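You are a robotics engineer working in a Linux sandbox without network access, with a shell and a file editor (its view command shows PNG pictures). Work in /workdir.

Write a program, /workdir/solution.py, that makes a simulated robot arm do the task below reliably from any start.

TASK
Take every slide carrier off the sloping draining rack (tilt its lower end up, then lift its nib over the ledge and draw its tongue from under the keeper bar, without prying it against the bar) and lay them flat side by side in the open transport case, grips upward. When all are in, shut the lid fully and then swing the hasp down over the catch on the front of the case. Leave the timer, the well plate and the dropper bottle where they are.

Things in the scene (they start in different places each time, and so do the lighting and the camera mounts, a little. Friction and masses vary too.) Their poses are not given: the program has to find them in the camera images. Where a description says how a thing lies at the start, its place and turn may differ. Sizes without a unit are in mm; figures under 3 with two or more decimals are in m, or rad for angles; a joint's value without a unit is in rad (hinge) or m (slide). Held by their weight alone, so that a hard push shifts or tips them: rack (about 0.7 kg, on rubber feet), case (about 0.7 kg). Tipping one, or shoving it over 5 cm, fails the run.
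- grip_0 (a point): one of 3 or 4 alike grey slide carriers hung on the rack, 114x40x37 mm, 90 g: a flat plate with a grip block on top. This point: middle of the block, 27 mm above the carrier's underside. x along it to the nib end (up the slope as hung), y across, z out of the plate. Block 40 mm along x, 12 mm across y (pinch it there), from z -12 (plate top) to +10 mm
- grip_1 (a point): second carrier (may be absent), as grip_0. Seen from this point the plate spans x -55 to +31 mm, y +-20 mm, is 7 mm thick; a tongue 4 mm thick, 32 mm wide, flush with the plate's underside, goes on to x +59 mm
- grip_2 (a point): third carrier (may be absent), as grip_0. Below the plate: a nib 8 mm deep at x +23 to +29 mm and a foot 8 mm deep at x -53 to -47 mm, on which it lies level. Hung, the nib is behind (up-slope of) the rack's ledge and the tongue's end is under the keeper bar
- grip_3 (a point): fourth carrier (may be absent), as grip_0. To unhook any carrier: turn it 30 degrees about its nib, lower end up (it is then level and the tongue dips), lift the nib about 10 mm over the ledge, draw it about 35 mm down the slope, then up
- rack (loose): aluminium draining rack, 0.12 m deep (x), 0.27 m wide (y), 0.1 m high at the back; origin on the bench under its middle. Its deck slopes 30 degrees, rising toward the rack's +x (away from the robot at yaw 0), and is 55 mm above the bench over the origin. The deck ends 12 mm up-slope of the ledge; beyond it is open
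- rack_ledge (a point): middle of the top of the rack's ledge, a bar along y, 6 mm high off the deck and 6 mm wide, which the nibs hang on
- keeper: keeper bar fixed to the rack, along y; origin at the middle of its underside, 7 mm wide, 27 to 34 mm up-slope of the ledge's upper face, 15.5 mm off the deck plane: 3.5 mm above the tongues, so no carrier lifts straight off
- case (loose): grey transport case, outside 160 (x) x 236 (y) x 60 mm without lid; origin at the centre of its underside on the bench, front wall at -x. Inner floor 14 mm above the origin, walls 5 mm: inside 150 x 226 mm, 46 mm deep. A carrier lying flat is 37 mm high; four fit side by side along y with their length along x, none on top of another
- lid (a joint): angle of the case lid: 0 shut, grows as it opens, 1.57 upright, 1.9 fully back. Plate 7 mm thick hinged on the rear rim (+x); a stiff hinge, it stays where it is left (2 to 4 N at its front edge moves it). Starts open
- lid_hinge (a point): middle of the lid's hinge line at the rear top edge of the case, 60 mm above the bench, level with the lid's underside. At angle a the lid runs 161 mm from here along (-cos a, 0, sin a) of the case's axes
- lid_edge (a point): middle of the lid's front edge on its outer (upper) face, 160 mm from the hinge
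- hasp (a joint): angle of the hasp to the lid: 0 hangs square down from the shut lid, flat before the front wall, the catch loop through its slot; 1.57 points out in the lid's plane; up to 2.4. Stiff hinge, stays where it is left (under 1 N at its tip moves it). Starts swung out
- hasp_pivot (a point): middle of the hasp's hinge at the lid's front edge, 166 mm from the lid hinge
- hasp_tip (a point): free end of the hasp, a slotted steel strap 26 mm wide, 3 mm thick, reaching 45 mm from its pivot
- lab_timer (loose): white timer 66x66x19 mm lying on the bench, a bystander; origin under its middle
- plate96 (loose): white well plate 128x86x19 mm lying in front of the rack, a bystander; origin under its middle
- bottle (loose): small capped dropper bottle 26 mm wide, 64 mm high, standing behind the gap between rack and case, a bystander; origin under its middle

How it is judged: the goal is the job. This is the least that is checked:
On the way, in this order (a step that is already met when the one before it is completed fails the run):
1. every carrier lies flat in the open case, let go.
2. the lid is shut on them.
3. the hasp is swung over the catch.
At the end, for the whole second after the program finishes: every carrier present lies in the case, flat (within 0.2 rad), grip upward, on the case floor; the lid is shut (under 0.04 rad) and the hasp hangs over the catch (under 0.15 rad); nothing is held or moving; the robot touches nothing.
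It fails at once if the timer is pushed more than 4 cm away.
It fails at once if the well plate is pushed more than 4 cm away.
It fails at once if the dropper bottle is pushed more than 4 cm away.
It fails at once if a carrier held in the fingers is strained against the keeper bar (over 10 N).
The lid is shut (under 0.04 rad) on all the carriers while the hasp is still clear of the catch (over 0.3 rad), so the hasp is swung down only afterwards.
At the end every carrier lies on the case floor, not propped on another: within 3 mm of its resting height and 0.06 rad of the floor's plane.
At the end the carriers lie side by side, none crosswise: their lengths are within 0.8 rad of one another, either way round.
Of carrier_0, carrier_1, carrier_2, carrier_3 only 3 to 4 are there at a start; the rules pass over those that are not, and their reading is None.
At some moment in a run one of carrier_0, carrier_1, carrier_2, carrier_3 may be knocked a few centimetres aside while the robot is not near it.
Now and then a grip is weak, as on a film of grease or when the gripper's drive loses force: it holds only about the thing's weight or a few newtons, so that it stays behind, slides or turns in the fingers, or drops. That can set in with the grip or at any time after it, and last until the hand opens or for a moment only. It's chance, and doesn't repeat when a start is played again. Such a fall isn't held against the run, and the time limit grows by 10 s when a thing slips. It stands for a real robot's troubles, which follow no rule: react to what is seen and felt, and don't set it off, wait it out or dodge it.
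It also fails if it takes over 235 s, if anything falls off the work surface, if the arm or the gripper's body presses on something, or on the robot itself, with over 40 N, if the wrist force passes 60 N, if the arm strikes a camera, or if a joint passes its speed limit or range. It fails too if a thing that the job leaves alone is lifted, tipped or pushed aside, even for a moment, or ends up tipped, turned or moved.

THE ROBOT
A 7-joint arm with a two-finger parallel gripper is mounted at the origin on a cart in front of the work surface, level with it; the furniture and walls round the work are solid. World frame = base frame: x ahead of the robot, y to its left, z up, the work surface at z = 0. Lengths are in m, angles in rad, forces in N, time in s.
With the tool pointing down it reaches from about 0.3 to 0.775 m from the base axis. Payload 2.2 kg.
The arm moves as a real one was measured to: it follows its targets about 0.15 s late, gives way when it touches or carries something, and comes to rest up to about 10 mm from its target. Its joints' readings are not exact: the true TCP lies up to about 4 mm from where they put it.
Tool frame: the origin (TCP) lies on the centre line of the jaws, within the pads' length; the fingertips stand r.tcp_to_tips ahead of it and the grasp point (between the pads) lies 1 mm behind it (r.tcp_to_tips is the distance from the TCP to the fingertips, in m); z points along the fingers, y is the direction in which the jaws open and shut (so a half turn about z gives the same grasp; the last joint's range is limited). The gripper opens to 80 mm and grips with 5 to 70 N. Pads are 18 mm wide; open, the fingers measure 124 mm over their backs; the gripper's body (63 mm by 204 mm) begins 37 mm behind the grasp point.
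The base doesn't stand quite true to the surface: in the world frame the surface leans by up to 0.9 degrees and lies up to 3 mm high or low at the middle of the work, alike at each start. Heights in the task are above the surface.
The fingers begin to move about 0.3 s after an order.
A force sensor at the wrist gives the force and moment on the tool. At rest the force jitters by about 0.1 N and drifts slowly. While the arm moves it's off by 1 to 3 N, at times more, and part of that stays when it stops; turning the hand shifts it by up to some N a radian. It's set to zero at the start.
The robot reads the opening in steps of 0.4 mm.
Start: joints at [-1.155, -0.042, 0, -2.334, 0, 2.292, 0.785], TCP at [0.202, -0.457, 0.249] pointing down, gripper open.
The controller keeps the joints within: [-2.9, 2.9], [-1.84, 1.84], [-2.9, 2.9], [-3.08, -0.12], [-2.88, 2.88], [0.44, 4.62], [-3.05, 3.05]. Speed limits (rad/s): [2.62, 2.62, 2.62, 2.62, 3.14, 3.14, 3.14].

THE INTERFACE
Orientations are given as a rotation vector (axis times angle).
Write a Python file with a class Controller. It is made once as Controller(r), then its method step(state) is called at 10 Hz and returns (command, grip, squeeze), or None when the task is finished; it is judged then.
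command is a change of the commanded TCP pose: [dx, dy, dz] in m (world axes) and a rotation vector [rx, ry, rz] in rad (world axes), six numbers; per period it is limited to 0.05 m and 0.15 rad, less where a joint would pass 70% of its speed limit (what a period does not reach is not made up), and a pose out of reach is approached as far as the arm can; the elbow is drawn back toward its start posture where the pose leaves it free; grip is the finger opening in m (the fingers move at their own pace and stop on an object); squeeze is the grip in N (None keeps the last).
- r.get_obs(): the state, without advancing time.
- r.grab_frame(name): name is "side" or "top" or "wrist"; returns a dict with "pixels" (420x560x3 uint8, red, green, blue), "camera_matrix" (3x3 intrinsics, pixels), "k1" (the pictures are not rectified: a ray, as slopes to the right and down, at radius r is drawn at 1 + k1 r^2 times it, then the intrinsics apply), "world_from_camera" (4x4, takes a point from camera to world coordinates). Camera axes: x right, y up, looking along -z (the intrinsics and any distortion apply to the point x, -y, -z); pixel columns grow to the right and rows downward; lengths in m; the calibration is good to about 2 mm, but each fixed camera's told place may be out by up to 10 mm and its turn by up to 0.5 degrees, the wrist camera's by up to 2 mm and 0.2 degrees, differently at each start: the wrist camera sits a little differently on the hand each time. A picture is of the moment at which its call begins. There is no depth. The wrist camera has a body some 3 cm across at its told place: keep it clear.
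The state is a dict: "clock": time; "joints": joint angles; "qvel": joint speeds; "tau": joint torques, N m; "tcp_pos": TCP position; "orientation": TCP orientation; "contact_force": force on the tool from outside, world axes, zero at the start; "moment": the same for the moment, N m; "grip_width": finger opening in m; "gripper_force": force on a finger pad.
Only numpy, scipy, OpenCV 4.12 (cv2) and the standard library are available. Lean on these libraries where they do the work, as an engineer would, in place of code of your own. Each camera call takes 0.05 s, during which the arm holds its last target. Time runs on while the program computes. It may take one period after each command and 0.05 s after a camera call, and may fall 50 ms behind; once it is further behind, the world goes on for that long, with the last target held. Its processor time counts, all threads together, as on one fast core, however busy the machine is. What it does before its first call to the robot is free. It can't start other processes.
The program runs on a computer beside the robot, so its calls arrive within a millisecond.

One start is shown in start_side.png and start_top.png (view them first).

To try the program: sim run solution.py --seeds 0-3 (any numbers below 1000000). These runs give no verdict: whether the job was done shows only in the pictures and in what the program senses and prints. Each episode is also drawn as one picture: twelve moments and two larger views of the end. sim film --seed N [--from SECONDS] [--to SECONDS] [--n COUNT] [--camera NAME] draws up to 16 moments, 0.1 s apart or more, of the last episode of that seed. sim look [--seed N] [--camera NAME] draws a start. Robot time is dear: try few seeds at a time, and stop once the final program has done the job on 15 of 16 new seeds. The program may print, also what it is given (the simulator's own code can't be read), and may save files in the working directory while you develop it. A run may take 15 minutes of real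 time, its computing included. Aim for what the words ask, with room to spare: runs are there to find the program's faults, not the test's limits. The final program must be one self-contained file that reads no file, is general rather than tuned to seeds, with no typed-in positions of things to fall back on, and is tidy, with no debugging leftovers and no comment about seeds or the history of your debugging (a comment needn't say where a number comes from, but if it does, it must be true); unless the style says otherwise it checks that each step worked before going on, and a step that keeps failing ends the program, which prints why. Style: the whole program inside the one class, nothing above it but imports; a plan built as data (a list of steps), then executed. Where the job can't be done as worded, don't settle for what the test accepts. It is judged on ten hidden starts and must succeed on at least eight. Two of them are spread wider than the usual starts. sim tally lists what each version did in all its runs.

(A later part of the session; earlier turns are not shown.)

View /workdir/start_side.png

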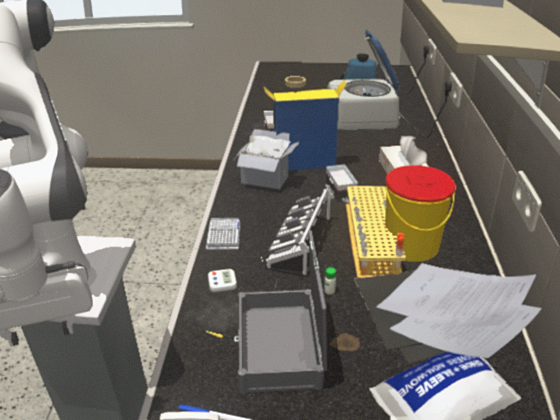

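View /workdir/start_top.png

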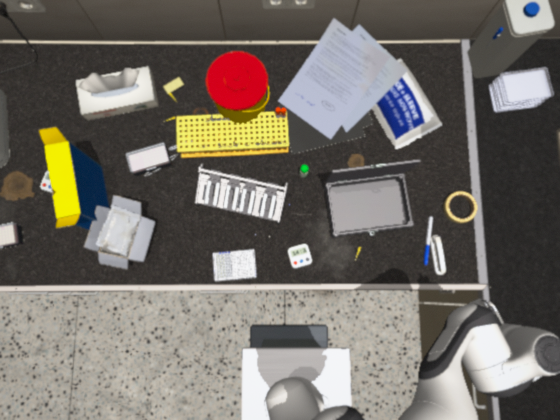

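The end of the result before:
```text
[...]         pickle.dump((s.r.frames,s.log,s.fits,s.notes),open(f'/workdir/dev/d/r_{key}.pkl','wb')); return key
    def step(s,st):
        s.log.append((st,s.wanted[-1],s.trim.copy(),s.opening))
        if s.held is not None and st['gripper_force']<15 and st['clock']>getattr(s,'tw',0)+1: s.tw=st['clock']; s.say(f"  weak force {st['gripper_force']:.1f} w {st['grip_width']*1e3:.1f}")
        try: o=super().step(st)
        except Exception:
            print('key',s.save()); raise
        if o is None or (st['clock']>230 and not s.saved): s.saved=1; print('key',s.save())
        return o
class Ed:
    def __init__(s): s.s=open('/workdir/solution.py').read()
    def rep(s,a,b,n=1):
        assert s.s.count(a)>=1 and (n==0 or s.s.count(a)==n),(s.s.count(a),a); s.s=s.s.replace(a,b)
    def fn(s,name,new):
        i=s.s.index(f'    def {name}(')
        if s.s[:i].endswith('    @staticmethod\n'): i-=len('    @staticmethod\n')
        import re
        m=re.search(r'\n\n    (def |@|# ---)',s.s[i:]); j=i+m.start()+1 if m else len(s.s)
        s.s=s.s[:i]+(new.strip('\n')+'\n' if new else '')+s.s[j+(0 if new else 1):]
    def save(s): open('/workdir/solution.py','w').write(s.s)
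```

```bash
cd /workdir && sed -n 795,822p solution.py; sim tally; sim run dev/wrap.py --seeds 130,135,111,151 2>&1 | tail -150
```

```text
        self.hung.append(self.tcp() @ self.held)
        yield from self.let_go()

    def retrieve(self):
        """Looks for a carrier that was dropped or knocked, and picks it up unless it lies well already."""
        self.opening = 0.06
        if (abs(self.within(self.case, self.last_seen)[:2, 3]) < (0.08, 0.118)).all():
            yield from self.look_in_case()
            if len(self.hung) + len(self.inside) >= self.count:
                return
        before_rack = self.rack @ self.pose(-0.07)
        for place in (self.last_seen, before_rack, self.case, (self.rack + self.case) / 2):
            spot, views = place[:2, 3], []
            for y in (0.0, 0.07):
                goal = self.clear_of_lid(self.hand(self.pose(*spot), -0.01, y, 0.24, np.arctan2(spot[1], spot[0]) / 2))
                yield from self.travel(goal, 0.2, 0.01)
                views.append(self.snap())
            carrier = self.find_stray(views, spot)
            if carrier is not None:
                if self.is_hung(carrier):
                    yield from self.survey_rack()
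                    if self.hung:
                        yield from self.take_from_rack()
                elif not self.is_stowed(carrier):
                    yield from self.pick_stray(carrier, views)
                else:
                    self.inside.append(carrier)
                return
version 1, dev/probe0.py: 1 runs, on seeds 0; peak wrist force 0 N, highest fall 0 mm, largest shift of a thing to be left alone 0 mm
version 2, dev/probe1.py: 1 runs, on seeds 0; peak wrist force 1 N, highest fall 0 mm, largest shift of a thing to be left alone 0 mm
version 3, dev/wrap.py: 2 runs, on seeds 0; peak wrist force 19 N, highest fall 0 mm, largest shift of a thing to be left alone 0 mm
version 4, dev/wrap.py: 2 runs, on seeds 5-6; peak wrist force 17 N, highest fall 5 mm, largest shift of a thing to be left alone 6 mm
version 5, dev/wrap.py: 4 runs, on seeds 6-9; peak wrist force 15 N, highest fall 0 mm, largest shift of a thing to be left alone 0 mm
version 6, dev/drop.py: 4 runs, on seeds 20-23; peak wrist force 9 N, highest fall 84 mm, largest shift of a thing to be left alone 16 mm
version 7, dev/drop.py: 3 runs, on seeds 24-26; peak wrist force 11 N, highest fall 103 mm, largest shift of a thing to be left alone 10 mm
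version 8, dev/room.py: 1 runs, on seeds 2; peak wrist force 8 N, highest fall 0 mm, largest shift of a thing to be left alone 0 mm
The program as it stands hasn't run.
seed 130: ran (161.59 s, 7.19 s of it while the program computed)
  peaks (forces smoothed over 0.04 s; joint_speed as a share of its limit): {'wrist_N': 13.02, 'joint_speed': 0.7}
  printed:
    [  0.1 s] find the rack and the case: done
    [  6.3 s]   lid_inner 1.46 score 0.66
    [  6.3 s] measure the case: done
    [  8.5 s] 4 carriers on the rack
    [  8.5 s] count the carriers: done
    [ 32.6 s] stow carrier 1: done
    [ 40.6 s]   weak force 5.4 w 12.1
    [ 42.6 s] stow carrier 2: try 1 failed: the grip is not firm
    [ 58.9 s]   carrier moved 26 mm at [ 0.548 -0.264  0.042] yaw -0.01
    [ 67.3 s]   carrier moved 12 mm at [ 0.56  -0.263  0.044] yaw -0.02
    [ 67.3 s] stow carrier 2: done
    [ 75.1 s]   weak force 7.0 w 12.1
    [ 77.1 s] stow carrier 3: try 1 failed: the grip is not firm
    [101.3 s] stow carrier 3: done
    [127.3 s] stow carrier 4: done
    [128.2 s] confirm that all are in the case: done
    [139.0 s] turn the lid down: done
    [146.4 s]   lid -0.007 case moved [ 0.934 -0.483 -1.423  0.458 -0.005 36.598]
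    [146.4 s] press the lid shut: done
    [160.1 s]   lid -0.005 case moved [-0.706  0.191 -1.441  0.517  0.019 -0.684]
    [160.1 s]   hasp_model 0.08 score 0.80
    [160.1 s] swing the hasp down: done
    key 4542
seed 135: ran (132.92 s, 5.92 s of it while the program computed)
  peaks (forces smoothed over 0.04 s; joint_speed as a share of its limit): {'wrist_N': 15.14, 'joint_speed': 0.69}
  printed:
    [  0.1 s] find the rack and the case: done
    [  6.4 s]   lid_inner 1.76 score 0.92
    [  6.4 s] measure the case: done
    [  8.5 s] 3 carriers on the rack
    [  8.5 s] count the carriers: done
    [ 33.7 s] stow carrier 1: done
    [ 58.0 s] stow carrier 2: done
    [ 70.3 s] stow carrier 3: try 1 failed: the tongue bears on the keeper bar
    [ 85.7 s]   carrier moved 11 mm at [ 0.501 -0.276  0.039] yaw -0.05
    [ 85.7 s]   carrier moved 21 mm at [ 0.492 -0.234  0.039] yaw -0.07
    [ 93.6 s] stow carrier 3: done
    [ 93.6 s] stow carrier 4: done
    [ 98.1 s] confirm that all are in the case: done
    [109.7 s] turn the lid down: done
    [118.0 s]   lid -0.004 case moved [-2.782  1.399 -1.559  3.269  0.007 45.397]
    [118.0 s] press the lid shut: done
    [131.4 s]   lid -0.002 case moved [-0.901 -0.16  -1.452  0.182 -0.     0.16 ]
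    [131.4 s]   hasp_model -0.04 score 0.80
    [131.4 s] swing the hasp down: done
    key 5092
seed 111: ran (150.31 s, 6.81 s of it while the program computed)
  peaks (forces smoothed over 0.04 s; joint_speed as a share of its limit): {'wrist_N': 12.35, 'joint_speed': 0.7}
  printed:
    [  0.1 s] find the rack and the case: done
    [  6.4 s]   lid_inner 1.56 score 0.77
    [  6.4 s] measure the case: done
    [  9.0 s] 4 carriers on the rack
    [  9.0 s] count the carriers: done
    [ 35.1 s] stow carrier 1: done
    [ 52.4 s]   carrier moved 14 mm at [ 0.519 -0.334  0.041] yaw 0.18
    [ 61.1 s] stow carrier 2: done
    [ 86.1 s] stow carrier 3: done
    [113.2 s] stow carrier 4: done
    [114.3 s] confirm that all are in the case: done
    [126.2 s] turn the lid down: done
    [134.7 s]   lid -0.013 case moved [-1.932  2.643  3.22   9.095  0.181 38.542]
    [134.7 s] press the lid shut: done
    [148.8 s]   lid -0.020 case moved [-2.234  0.366 -0.018  8.81   1.787  3.214]
    [148.8 s]   hasp_model 0.02 score 0.64
    [148.8 s] swing the hasp down: done
    key 9054
seed 151: ran (126.63 s, 5.88 s of it while the program computed)
  peaks (forces smoothed over 0.04 s; joint_speed as a share of its limit): {'wrist_N': 13.35, 'joint_speed': 0.7}
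  printed:
    [  0.1 s] find the rack and the case: done
    [  6.5 s]   lid_inner 1.47 score 0.85
    [  6.5 s] measure the case: done
    [  8.7 s] 3 carriers on the rack
    [  8.7 s] count the carriers: done
    [ 34.1 s] stow carrier 1: done
    [ 41.8 s]   weak force 12.6 w 12.1
    [ 43.0 s]   weak force 12.6 w 12.1
    [ 44.1 s]   weak force 12.6 w 12.1
    [ 45.2 s]   weak force 12.6 w 12.1
    [ 46.2 s]   weak force 12.6 w 12.1
    [ 47.3 s]   weak force 12.6 w 12.1
    [ 48.4 s]   weak force 12.6 w 12.1
    [ 49.5 s]   weak force 12.6 w 12.1
    [ 50.6 s]   weak force 12.6 w 12.1
    [ 51.7 s]   weak force 12.6 w 12.1
    [ 52.8 s]   weak force 12.6 w 12.1
    [ 53.9 s]   weak force 12.6 w 12.1
    [ 55.0 s]   weak force 12.6 w 12.1
    [ 56.1 s]   weak force 12.6 w 12.1
    [ 59.6 s]   carrier moved 23 mm at [ 0.596 -0.286  0.044] yaw 0.18
    [ 59.6 s] stow carrier 2: done
    [ 85.7 s] stow carrier 3: done
    [ 85.7 s] stow carrier 4: done
    [ 90.4 s] confirm that all are in the case: done
    [102.1 s] turn the lid down: done
    [110.8 s]   lid -0.014 case moved [-4.143  2.96   0.918  7.013  1.295 48.414]
    [110.8 s] press the lid shut: done
    [125.1 s]   lid -0.039 case moved [-4.878  0.689  4.003 25.661  5.408 10.705]
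    [125.1 s]   hasp_model 0.00 score 0.37
    [125.1 s] swing the hasp down: done
    key 7919
seed 111 drawn, picture: /workdir/pics/film_22_111.png
seed 130 drawn, picture: /workdir/pics/film_22_130.png
seed 135 drawn, picture: /workdir/pics/film_22_135.png
seed 151 drawn, picture: /workdir/pics/film_22_151.png
4 run
```

View /workdir/pics/film_22_135.png

View /workdir/pics/film_22_151.png

```bash
cd /workdir && cat dev/tr.py dev/show.py; cd dev; python3 tr.py 5092 58 71 2; sim tally | tail -3
```

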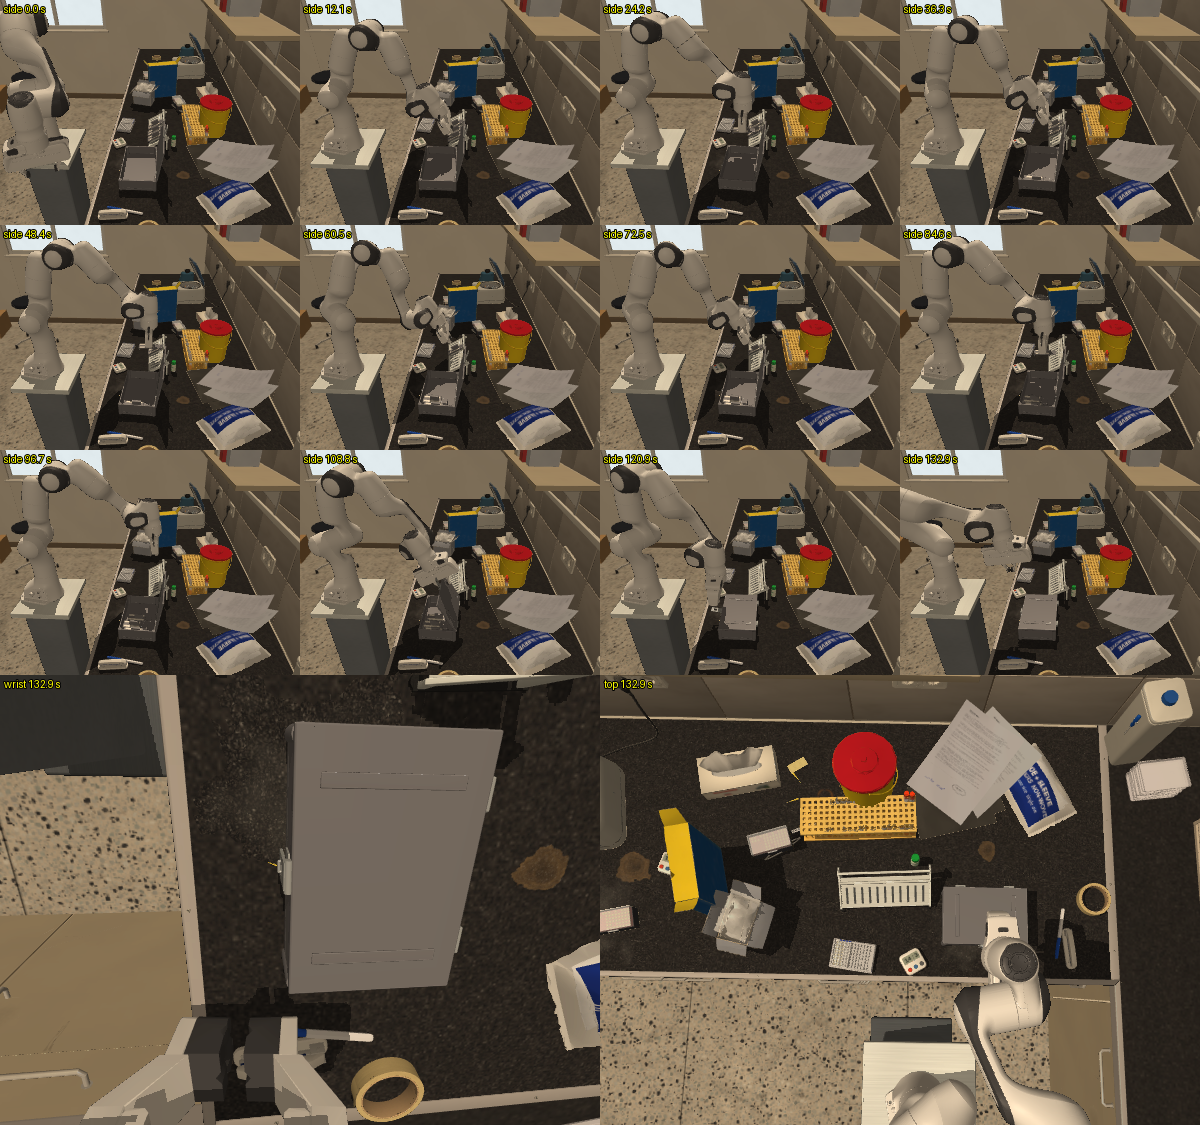

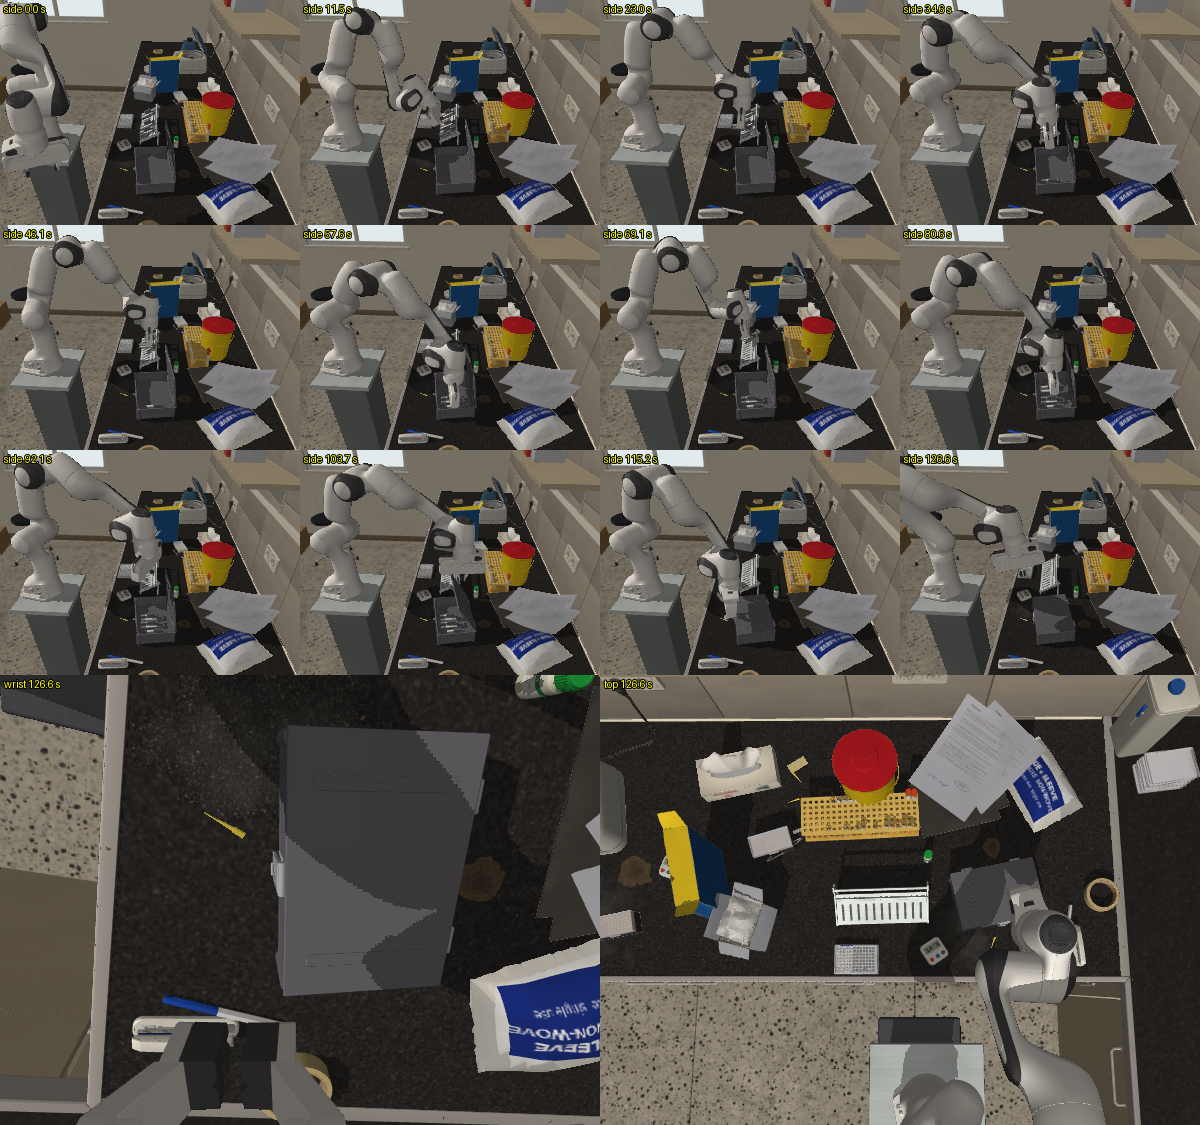

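```text
import sys
from show import *
fr,log,fits,notes=load(sys.argv[1]); c=ctl(fr[-1]); a,b=float(sys.argv[2]),float(sys.argv[3]); k=int(sys.argv[4]) if len(sys.argv)>4 else 1
F=c.case if len(sys.argv)<6 else c.rack
np.set_printoptions(formatter={'float':lambda x:f'{x:6.1f}'})
for st,w,trim,op in [l for l in log if a<=l[0]['clock']<=b][::k]:
    T=c.pose(*st['tcp_pos'],*st['orientation'])
    print(f"{st['clock']:6.2f}",c.within(F,T)[:3,3]*1e3,'e',c.change(w,T)*1e3,'F',st['contact_force'],f"w{st['grip_width']*1e3:.1f} g{st['gripper_force']:.0f}",'q',' '.join(f'{q:.2f}' for q in st['joints']))
import sys,pickle,numpy as np,cv2
sys.path.insert(0,'/workdir'); import solution
np.set_printoptions(precision=3,suppress=True,linewidth=200)
class Fake:
    tcp_to_tips=.008
    def __init__(s,f): s.f=f
    def get_obs(s): return s.f['st']
    def grab_frame(s,n): return s.f
def load(key): return pickle.load(open(f'/workdir/dev/d/r_{key}.pkl','rb'))
def ctl(f):
    c=solution.Controller(Fake(f))
    for k,v in f.get('know',{}).items(): k=='stowed' or setattr(c,k,v)
    return c
def view(c,f): c.r.f=f; return c.snap()
def draw(c,f,items,txt='',z=1):
    v=view(c,f); im=cv2.resize(f['pixels'][:,:,::-1].copy(),None,fx=z,fy=z,interpolation=cv2.INTER_CUBIC)
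    for name,sc,p in items:
        i,px,n=c.trace(v,getattr(c,name),p); col=(0,255,0) if sc>.55 else (0,200,255) if sc>.3 else (0,0,255)
        px=(px+.5)*z-.5
        for q in px: cv2.circle(im,(int(q[0]*16),int(q[1]*16)),12,col,-1,cv2.LINE_AA,4)
        if len(px): cv2.putText(im,f'{sc:.2f}',tuple(px.mean(0).astype(int)),0,.45,col)
    cv2.putText(im,txt,(3,14),0,.5,(0,255,255)); return im
def sheet(ims,n=3,name='/workdir/m.png'):
    ims=list(ims)
    while len(ims)%n: ims.append(ims[0]*0)
    cv2.imwrite(name,np.vstack([np.hstack(ims[i:i+n]) for i in range(0,len(ims),n)]))
if __name__=='__main__':
    fr,log,fits,notes=load(sys.argv[1]); c=ctl(fr[0])
    ids=[int(a) for a in sys.argv[2:]]
    if not ids:
        print([(i,round(f['st']['clock'],1)) for i,f in enumerate(fr)])
        for t,n in notes: print(round(t,1),n)
        ids=range(min(9,len(fr)))
    sheet([draw(c,fr[i],[x[1:] for x in fits if x[0][-1]==i%len(fr)],f"{i} t={fr[i]['st']['clock']:.1f}") for i in ids])
 58.48 [  -3.4    0.3  194.1] e [  -1.9   -4.9    3.4   -2.5   23.3    1.4] F [   1.3    0.1    0.2] w20.0 g0 q -0.37 0.11 0.02 -2.35 0.07 2.60 -2.71
 58.68 [  -1.3    9.8  191.1] e [  -3.1  -25.6    3.7   -0.1   44.0   -2.4] F [   1.2   -0.9    0.8] w20.0 g0 q -0.37 0.11 0.04 -2.37 0.07 2.63 -2.71
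 58.88 [   5.8   49.7  184.3] e [  -0.4  -34.1    2.3    2.4   62.0   -1.5] F [   1.1   -0.1    0.4] w29.5 g0 q -0.33 0.11 0.08 -2.42 0.08 2.71 -2.66
 59.08 [   9.9  102.8  178.5] e [  -0.6  -29.3    1.9    4.9   62.2   -1.1] F [   2.0   -0.0    0.3] w29.9 g0 q -0.26 0.10 0.12 -2.48 0.08 2.82 -2.58
 59.28 [  11.9  150.2  175.1] e [  -4.9  -30.0    3.7    5.1   59.7   -5.0] F [   2.4    0.5   -1.0] w29.9 g0 q -0.19 0.09 0.14 -2.53 0.04 2.93 -2.46
 59.48 [  12.2  198.9  172.5] e [ -10.9  -29.4    6.5   -5.1   63.9   -3.0] F [  -0.3    0.9    0.6] w29.9 g0 q -0.09 0.10 0.11 -2.56 -0.13 3.02 -2.24
 59.68 [  15.5  242.6  168.4] e [ -12.9  -33.8    7.9   -7.8   56.8   -9.4] F [   2.6    0.1    0.9] w29.9 g0 q 0.13 0.14 -0.07 -2.55 -0.41 3.11 -1.92
 59.88 [  18.2  284.7  160.3] e [ -13.5  -21.6   15.8    1.0   42.9  -14.0] F [   0.5    1.5    0.7] w29.9 g0 q 0.47 0.20 -0.36 -2.52 -0.62 3.18 -1.63
 60.08 [  20.6  309.3  143.0] e [ -11.7   -2.8   11.6   -2.8   24.4  -10.2] F [  -0.0    0.1   -0.8] w29.9 g0 q 0.72 0.29 -0.57 -2.49 -0.65 3.26 -1.52
 60.28 [  26.5  311.7  132.9] e [  -5.7   -0.4    1.5   -6.7    8.1  -16.3] F [   0.5   -1.2   -0.8] w29.9 g0 q 0.78 0.35 -0.63 -2.47 -0.62 3.31 -1.51
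 60.48 [  31.3  310.2  133.4] e [  -0.9   -1.9    2.0   -5.8   -3.1  -15.8] F [   1.1    0.2    0.4] w29.9 g0 q 0.78 0.37 -0.63 -2.47 -0.58 3.32 -1.55
 60.68 [  33.0  312.1  134.1] e [   0.8   -0.0    2.8   -7.8   -6.8   -4.5] F [   1.3    0.3    0.1] w29.9 g0 q 0.78 0.37 -0.62 -2.47 -0.55 3.32 -1.59
 61.26 [  34.1  312.6  132.0] e [   0.7    0.5    2.6   -3.8   -2.8    1.5] F [   1.1   -0.2    0.5] w29.9 g0 q 0.74 0.37 -0.57 -2.47 -0.49 3.32 -1.65
 61.46 [  34.1  312.0  128.5] e [  -5.3   -0.0    8.8   -0.2    1.9   -3.8] F [   1.4    0.3    1.4] w29.9 g0 q 0.72 0.37 -0.55 -2.47 -0.46 3.32 -1.67
 61.66 [  37.6  310.9  118.2] e [ -10.3   -1.1   11.9    2.5    6.4   -7.4] F [   1.2   -0.3    0.3] w29.9 g0 q 0.68 0.40 -0.51 -2.45 -0.42 3.34 -1.70
 61.86 [  45.8  310.8  104.4] e [  -5.6   -1.2    3.9    1.2    6.6   -6.0] F [   0.6    0.9   -0.7] w29.9 g0 q 0.64 0.45 -0.46 -2.42 -0.39 3.36 -1.73
 62.06 [  51.6  311.6   97.4] e [   0.2   -0.4   -3.1    0.6    3.0   -1.5] F [   1.6    0.7    0.0] w29.9 g0 q 0.62 0.48 -0.44 -2.40 -0.36 3.37 -1.76
 62.26 [  53.8  311.5   97.7] e [   2.4   -0.4   -2.7   -1.2   -0.6    1.5] F [   1.1   -0.6    0.7] w29.9 g0 q 0.62 0.48 -0.43 -2.40 -0.32 3.37 -1.79
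 62.46 [  54.9  311.6   98.2] e [   3.5   -0.4   -2.3   -0.8   -2.8   -1.5] F [   1.1   -0.1    0.6] w29.9 g0 q 0.61 0.48 -0.42 -2.40 -0.29 3.37 -1.82
 62.66 [  54.3  312.6   97.5] e [   2.9    0.6   -2.9   -2.1   -2.0    1.5] F [   1.1    0.1    0.7] w29.9 g0 q 0.61 0.48 -0.41 -2.40 -0.26 3.37 -1.84
 62.86 [  53.6  312.5   96.6] e [   2.2    0.5   -3.8   -3.5   -0.4    2.4] F [   1.3   -0.0    0.4] w29.9 g0 q 0.61 0.48 -0.40 -2.40 -0.24 3.37 -1.87
 63.06 [  53.5  311.9   97.0] e [   2.1   -0.1   -3.4   -2.3   -0.5   -0.1] F [   1.3    0.1   -0.0] w29.9 g0 q 0.61 0.48 -0.39 -2.40 -0.21 3.37 -1.89
 63.26 [  52.5  312.3   99.2] e [   1.1    0.3   -1.3    0.0   -1.7    1.5] F [   0.9    0.1    0.4] w29.9 g0 q 0.60 0.47 -0.38 -2.41 -0.19 3.37 -1.91
 63.46 [  51.8  312.3  100.7] e [  -0.7    0.2    2.0    2.7   -2.4    0.1] F [   1.1   -0.1    0.6] w29.9 g0 q 0.60 0.47 -0.38 -2.41 -0.17 3.37 -1.93
 63.66 [  51.7  312.4   99.9] e [  -3.2    0.3    5.4    5.0   -0.8   -0.3] F [   1.0    0.4    0.5] w29.9 g0 q 0.59 0.47 -0.36 -2.41 -0.15 3.37 -1.95
 63.86 [  51.3  312.6   98.8] e [  -6.3    0.3    9.0    8.4    2.1   -0.2] F [   1.0   -0.0    0.3] w29.9 g0 q 0.57 0.47 -0.34 -2.41 -0.13 3.37 -1.96
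 64.06 [  52.5  311.8   95.8] e [  -7.8   -0.6   10.9    9.6    5.0   -2.8] F [   0.8   -0.1    0.3] w29.9 g0 q 0.56 0.47 -0.33 -2.41 -0.12 3.37 -1.98
 64.26 [  56.0  311.6   89.4] e [  -6.1   -0.8    7.4    6.9    7.8   -3.9] F [   1.8    0.1    0.2] w29.9 g0 q 0.55 0.50 -0.32 -2.39 -0.10 3.37 -1.99
 64.46 [  59.5  311.9   84.4] e [  -2.9   -0.5    3.0    3.6    5.4   -1.4] F [   0.5    0.2   -0.1] w29.9 g0 q 0.54 0.52 -0.31 -2.38 -0.09 3.38 -2.00
 64.66 [  61.5  312.4   82.7] e [  -0.9   -0.0    1.3    1.3    2.3    0.9] F [   1.2    0.1    0.3] w29.9 g0 q 0.54 0.52 -0.30 -2.37 -0.08 3.38 -2.02
 64.86 [  61.9  312.5   82.1] e [  -0.5    0.1    0.7    0.7    2.1    0.6] F [   1.0   -0.1    0.6] w29.9 g0 q 0.54 0.53 -0.30 -2.37 -0.06 3.38 -2.03
 65.06 [  61.6  312.4   81.2] e [  -0.7   -0.1   -0.2   -0.1    2.7    0.8] F [   1.2   -0.3    0.4] w29.9 g0 q 0.54 0.53 -0.30 -2.37 -0.05 3.38 -2.04
 65.26 [  61.8  312.4   81.1] e [  -0.6   -0.1   -0.3   -0.0    2.0    1.1] F [   1.1    0.1    0.3] w29.9 g0 q 0.53 0.53 -0.29 -2.37 -0.04 3.38 -2.05
 65.46 [  61.9  312.4   81.1] e [  -0.4   -0.0   -0.3    0.2    1.9    0.9] F [   1.3   -0.0    0.0] w14.4 g0 q 0.53 0.53 -0.29 -2.37 -0.03 3.38 -2.06
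 65.66 [  62.0  312.4   81.1] e [  -0.4   -0.0   -0.3    0.2    1.6    1.0] F [  -1.8   -0.7    3.3] w11.7 g30 q 0.53 0.53 -0.29 -2.37 -0.02 3.38 -2.07
 65.91 [  62.0  312.4   81.0] e [  -0.4   -0.0   -0.3    0.1    1.4    1.0] F [  -3.7   -1.1    5.0] w11.7 g30 q 0.53 0.53 -0.28 -2.37 -0.01 3.38 -2.07
 66.11 [  62.0  312.4   81.0] e [  -0.3    0.0   -0.6   -0.1   -1.3    1.1] F [  -4.6   -1.3    6.5] w11.7 g30 q 0.53 0.53 -0.28 -2.37 -0.01 3.39 -2.08
 66.31 [  62.1  312.5   81.1] e [  -0.3    0.0   -1.5    0.1  -14.7    2.5] F [  -4.2   -1.0    5.1] w11.7 g30 q 0.53 0.53 -0.28 -2.37 -0.00 3.39 -2.09
 66.51 [  64.1  313.8   82.4] e [   1.5    1.3   -1.7    3.6  -43.3    7.2] F [  -3.8   -0.2    4.8] w11.7 g30 q 0.52 0.53 -0.27 -2.36 -0.00 3.38 -2.09
 66.71 [  66.4  314.2   84.1] e [   3.4    1.6   -2.1    5.0  -61.7    5.9] F [  -2.6    0.6    3.8] w11.7 g30 q 0.50 0.52 -0.25 -2.35 -0.00 3.35 -2.10
 66.91 [  67.4  314.2   86.4] e [   3.9    1.6   -2.1    1.7  -58.4    3.2] F [  -0.5    0.4    1.5] w11.7 g30 q 0.48 0.50 -0.23 -2.33 -0.00 3.26 -2.11
 67.11 [  68.3  313.7   88.8] e [   0.4   -0.4    1.2   -2.2   28.6   -1.3] F [   1.8   -0.2   -0.4] w11.7 g30 q 0.45 0.48 -0.21 -2.30 -0.00 3.16 -2.12
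 67.31 [  67.5  312.2   88.1] e [  -0.3   -1.9    0.5   -2.5   34.6   -3.9] F [  -0.9    0.0    4.7] w11.7 g30 q 0.44 0.48 -0.20 -2.30 -0.00 3.15 -2.12
 67.56 [  66.9  312.0   88.0] e [  -0.6   -1.9    0.7   -2.4   38.7   -3.7] F [   0.4    0.2    1.5] w11.7 g30 q 0.44 0.48 -0.20 -2.31 -0.00 3.16 -2.12
 67.76 [  65.0  312.2   86.3] e [  -2.0   -1.5   -0.1   -0.5   38.9   -0.6] F [  -0.1   -0.1    1.8] w11.7 g30 q 0.45 0.48 -0.20 -2.32 -0.00 3.19 -2.12
 67.96 [  64.3  312.9   85.0] e [  -1.9   -0.4   -0.5    1.0   28.2    5.6] F [  -0.9   -0.7    1.7] w11.7 g30 q 0.45 0.49 -0.21 -2.33 -0.00 3.25 -2.12
 68.16 [  64.1  312.7   84.0] e [  -1.5   -0.2   -0.5   -1.8   18.8   10.6] F [  -0.7   -0.3    1.7] w11.7 g30 q 0.47 0.50 -0.22 -2.34 0.00 3.29 -2.12
 68.36 [  64.3  313.0   83.4] e [  -0.9    0.3   -0.5   -1.6    6.9    8.6] F [  -1.2   -0.2    1.7] w11.7 g30 q 0.48 0.51 -0.24 -2.35 0.01 3.33 -2.12
 68.56 [  65.5  313.5   83.7] e [   0.4    0.8   -0.1    0.5   -5.9    4.1] F [   0.8   -0.3    0.1] w11.7 g30 q 0.50 0.52 -0.24 -2.35 0.02 3.35 -2.12
 68.76 [  65.7  313.2   83.9] e [   0.6    0.5    0.2    0.9   -7.5    0.6] F [   1.3    0.2   -0.7] w11.7 g30 q 0.50 0.52 -0.25 -2.35 0.03 3.35 -2.12
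 68.96 [  66.1  313.3   84.3] e [   1.0    0.7    0.5    1.2   -8.4    0.7] F [   1.1   -0.1    0.2] w18.1 g0 q 0.50 0.52 -0.25 -2.35 0.03 3.35 -2.12
 69.16 [  66.4  313.4   84.5] e [   1.3    0.8    0.7    1.5   -9.1    0.5] F [   1.1    0.1    0.4] w29.5 g0 q 0.50 0.52 -0.25 -2.35 0.03 3.35 -2.12
 69.36 [  66.5  313.3   84.5] e [   1.4    0.6    0.8    2.1   -9.1   -1.2] F [   0.7    0.1    0.6] w29.9 g0 q 0.50 0.52 -0.25 -2.35 0.03 3.35 -2.12
 69.56 [  66.5  313.5   84.6] e [   3.2    0.9   -2.5    2.5   -9.2   -2.0] F [   1.4   -0.0    0.2] w29.9 g0 q 0.50 0.52 -0.25 -2.35 0.03 3.35 -2.12
 69.76 [  66.4  314.1   84.9] e [   7.4    1.7   -9.8    2.5  -10.1   -3.3] F [   0.8   -0.1   -0.2] w29.9 g0 q 0.50 0.52 -0.25 -2.35 0.04 3.35 -2.12
 69.96 [  65.7  314.1   90.9] e [  11.4    2.0  -12.6    2.0  -17.2   -5.4] F [   1.4   -1.1   -0.5] w29.9 g0 q 0.52 0.50 -0.26 -2.36 0.04 3.35 -2.12
 70.16 [  60.8  314.2  102.4] e [   9.5    2.2   -6.5    3.3  -26.2   -2.6] F [   1.7    0.2    0.4] w29.9 g0 q 0.54 0.47 -0.28 -2.39 0.05 3.35 -2.13
 70.36 [  55.0  313.5  110.1] e [   4.3    1.5   -5.7    3.6  -29.4    0.1] F [   0.7    0.3    1.0] w29.9 g0 q 0.56 0.44 -0.30 -2.42 0.05 3.35 -2.14
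 70.56 [  54.8  311.9  120.6] e [   8.7   -0.2  -17.4    1.1  -24.5   -0.1] F [   0.5    0.4   -0.4] w29.9 g0 q 0.58 0.41 -0.32 -2.42 0.06 3.33 -2.15
 70.76 [  51.0  311.6  142.5] e [  14.2   -0.6   -0.4    1.7  -19.8   -3.2] F [   2.6    0.2    0.9] w29.9 g0 q 0.66 0.35 -0.40 -2.45 0.07 3.30 -2.15
 70.96 [  33.9  313.0  143.7] e [   1.7    0.8   12.4    1.4    0.2   -2.4] F [  -1.2    0.9    1.0] w29.9 g0 q 0.73 0.32 -0.44 -2.50 0.08 3.29 -2.15
version 8, dev/room.py: 1 runs, on seeds 2; peak wrist force 8 N, highest fall 0 mm, largest shift of a thing to be left alone 0 mm
version 9, dev/wrap.py: 4 runs, on seeds 111,130,135,151; peak wrist force 15 N, highest fall 0 mm, largest shift of a thing to be left alone 0 mm
The program as it stands hasn't run.
```

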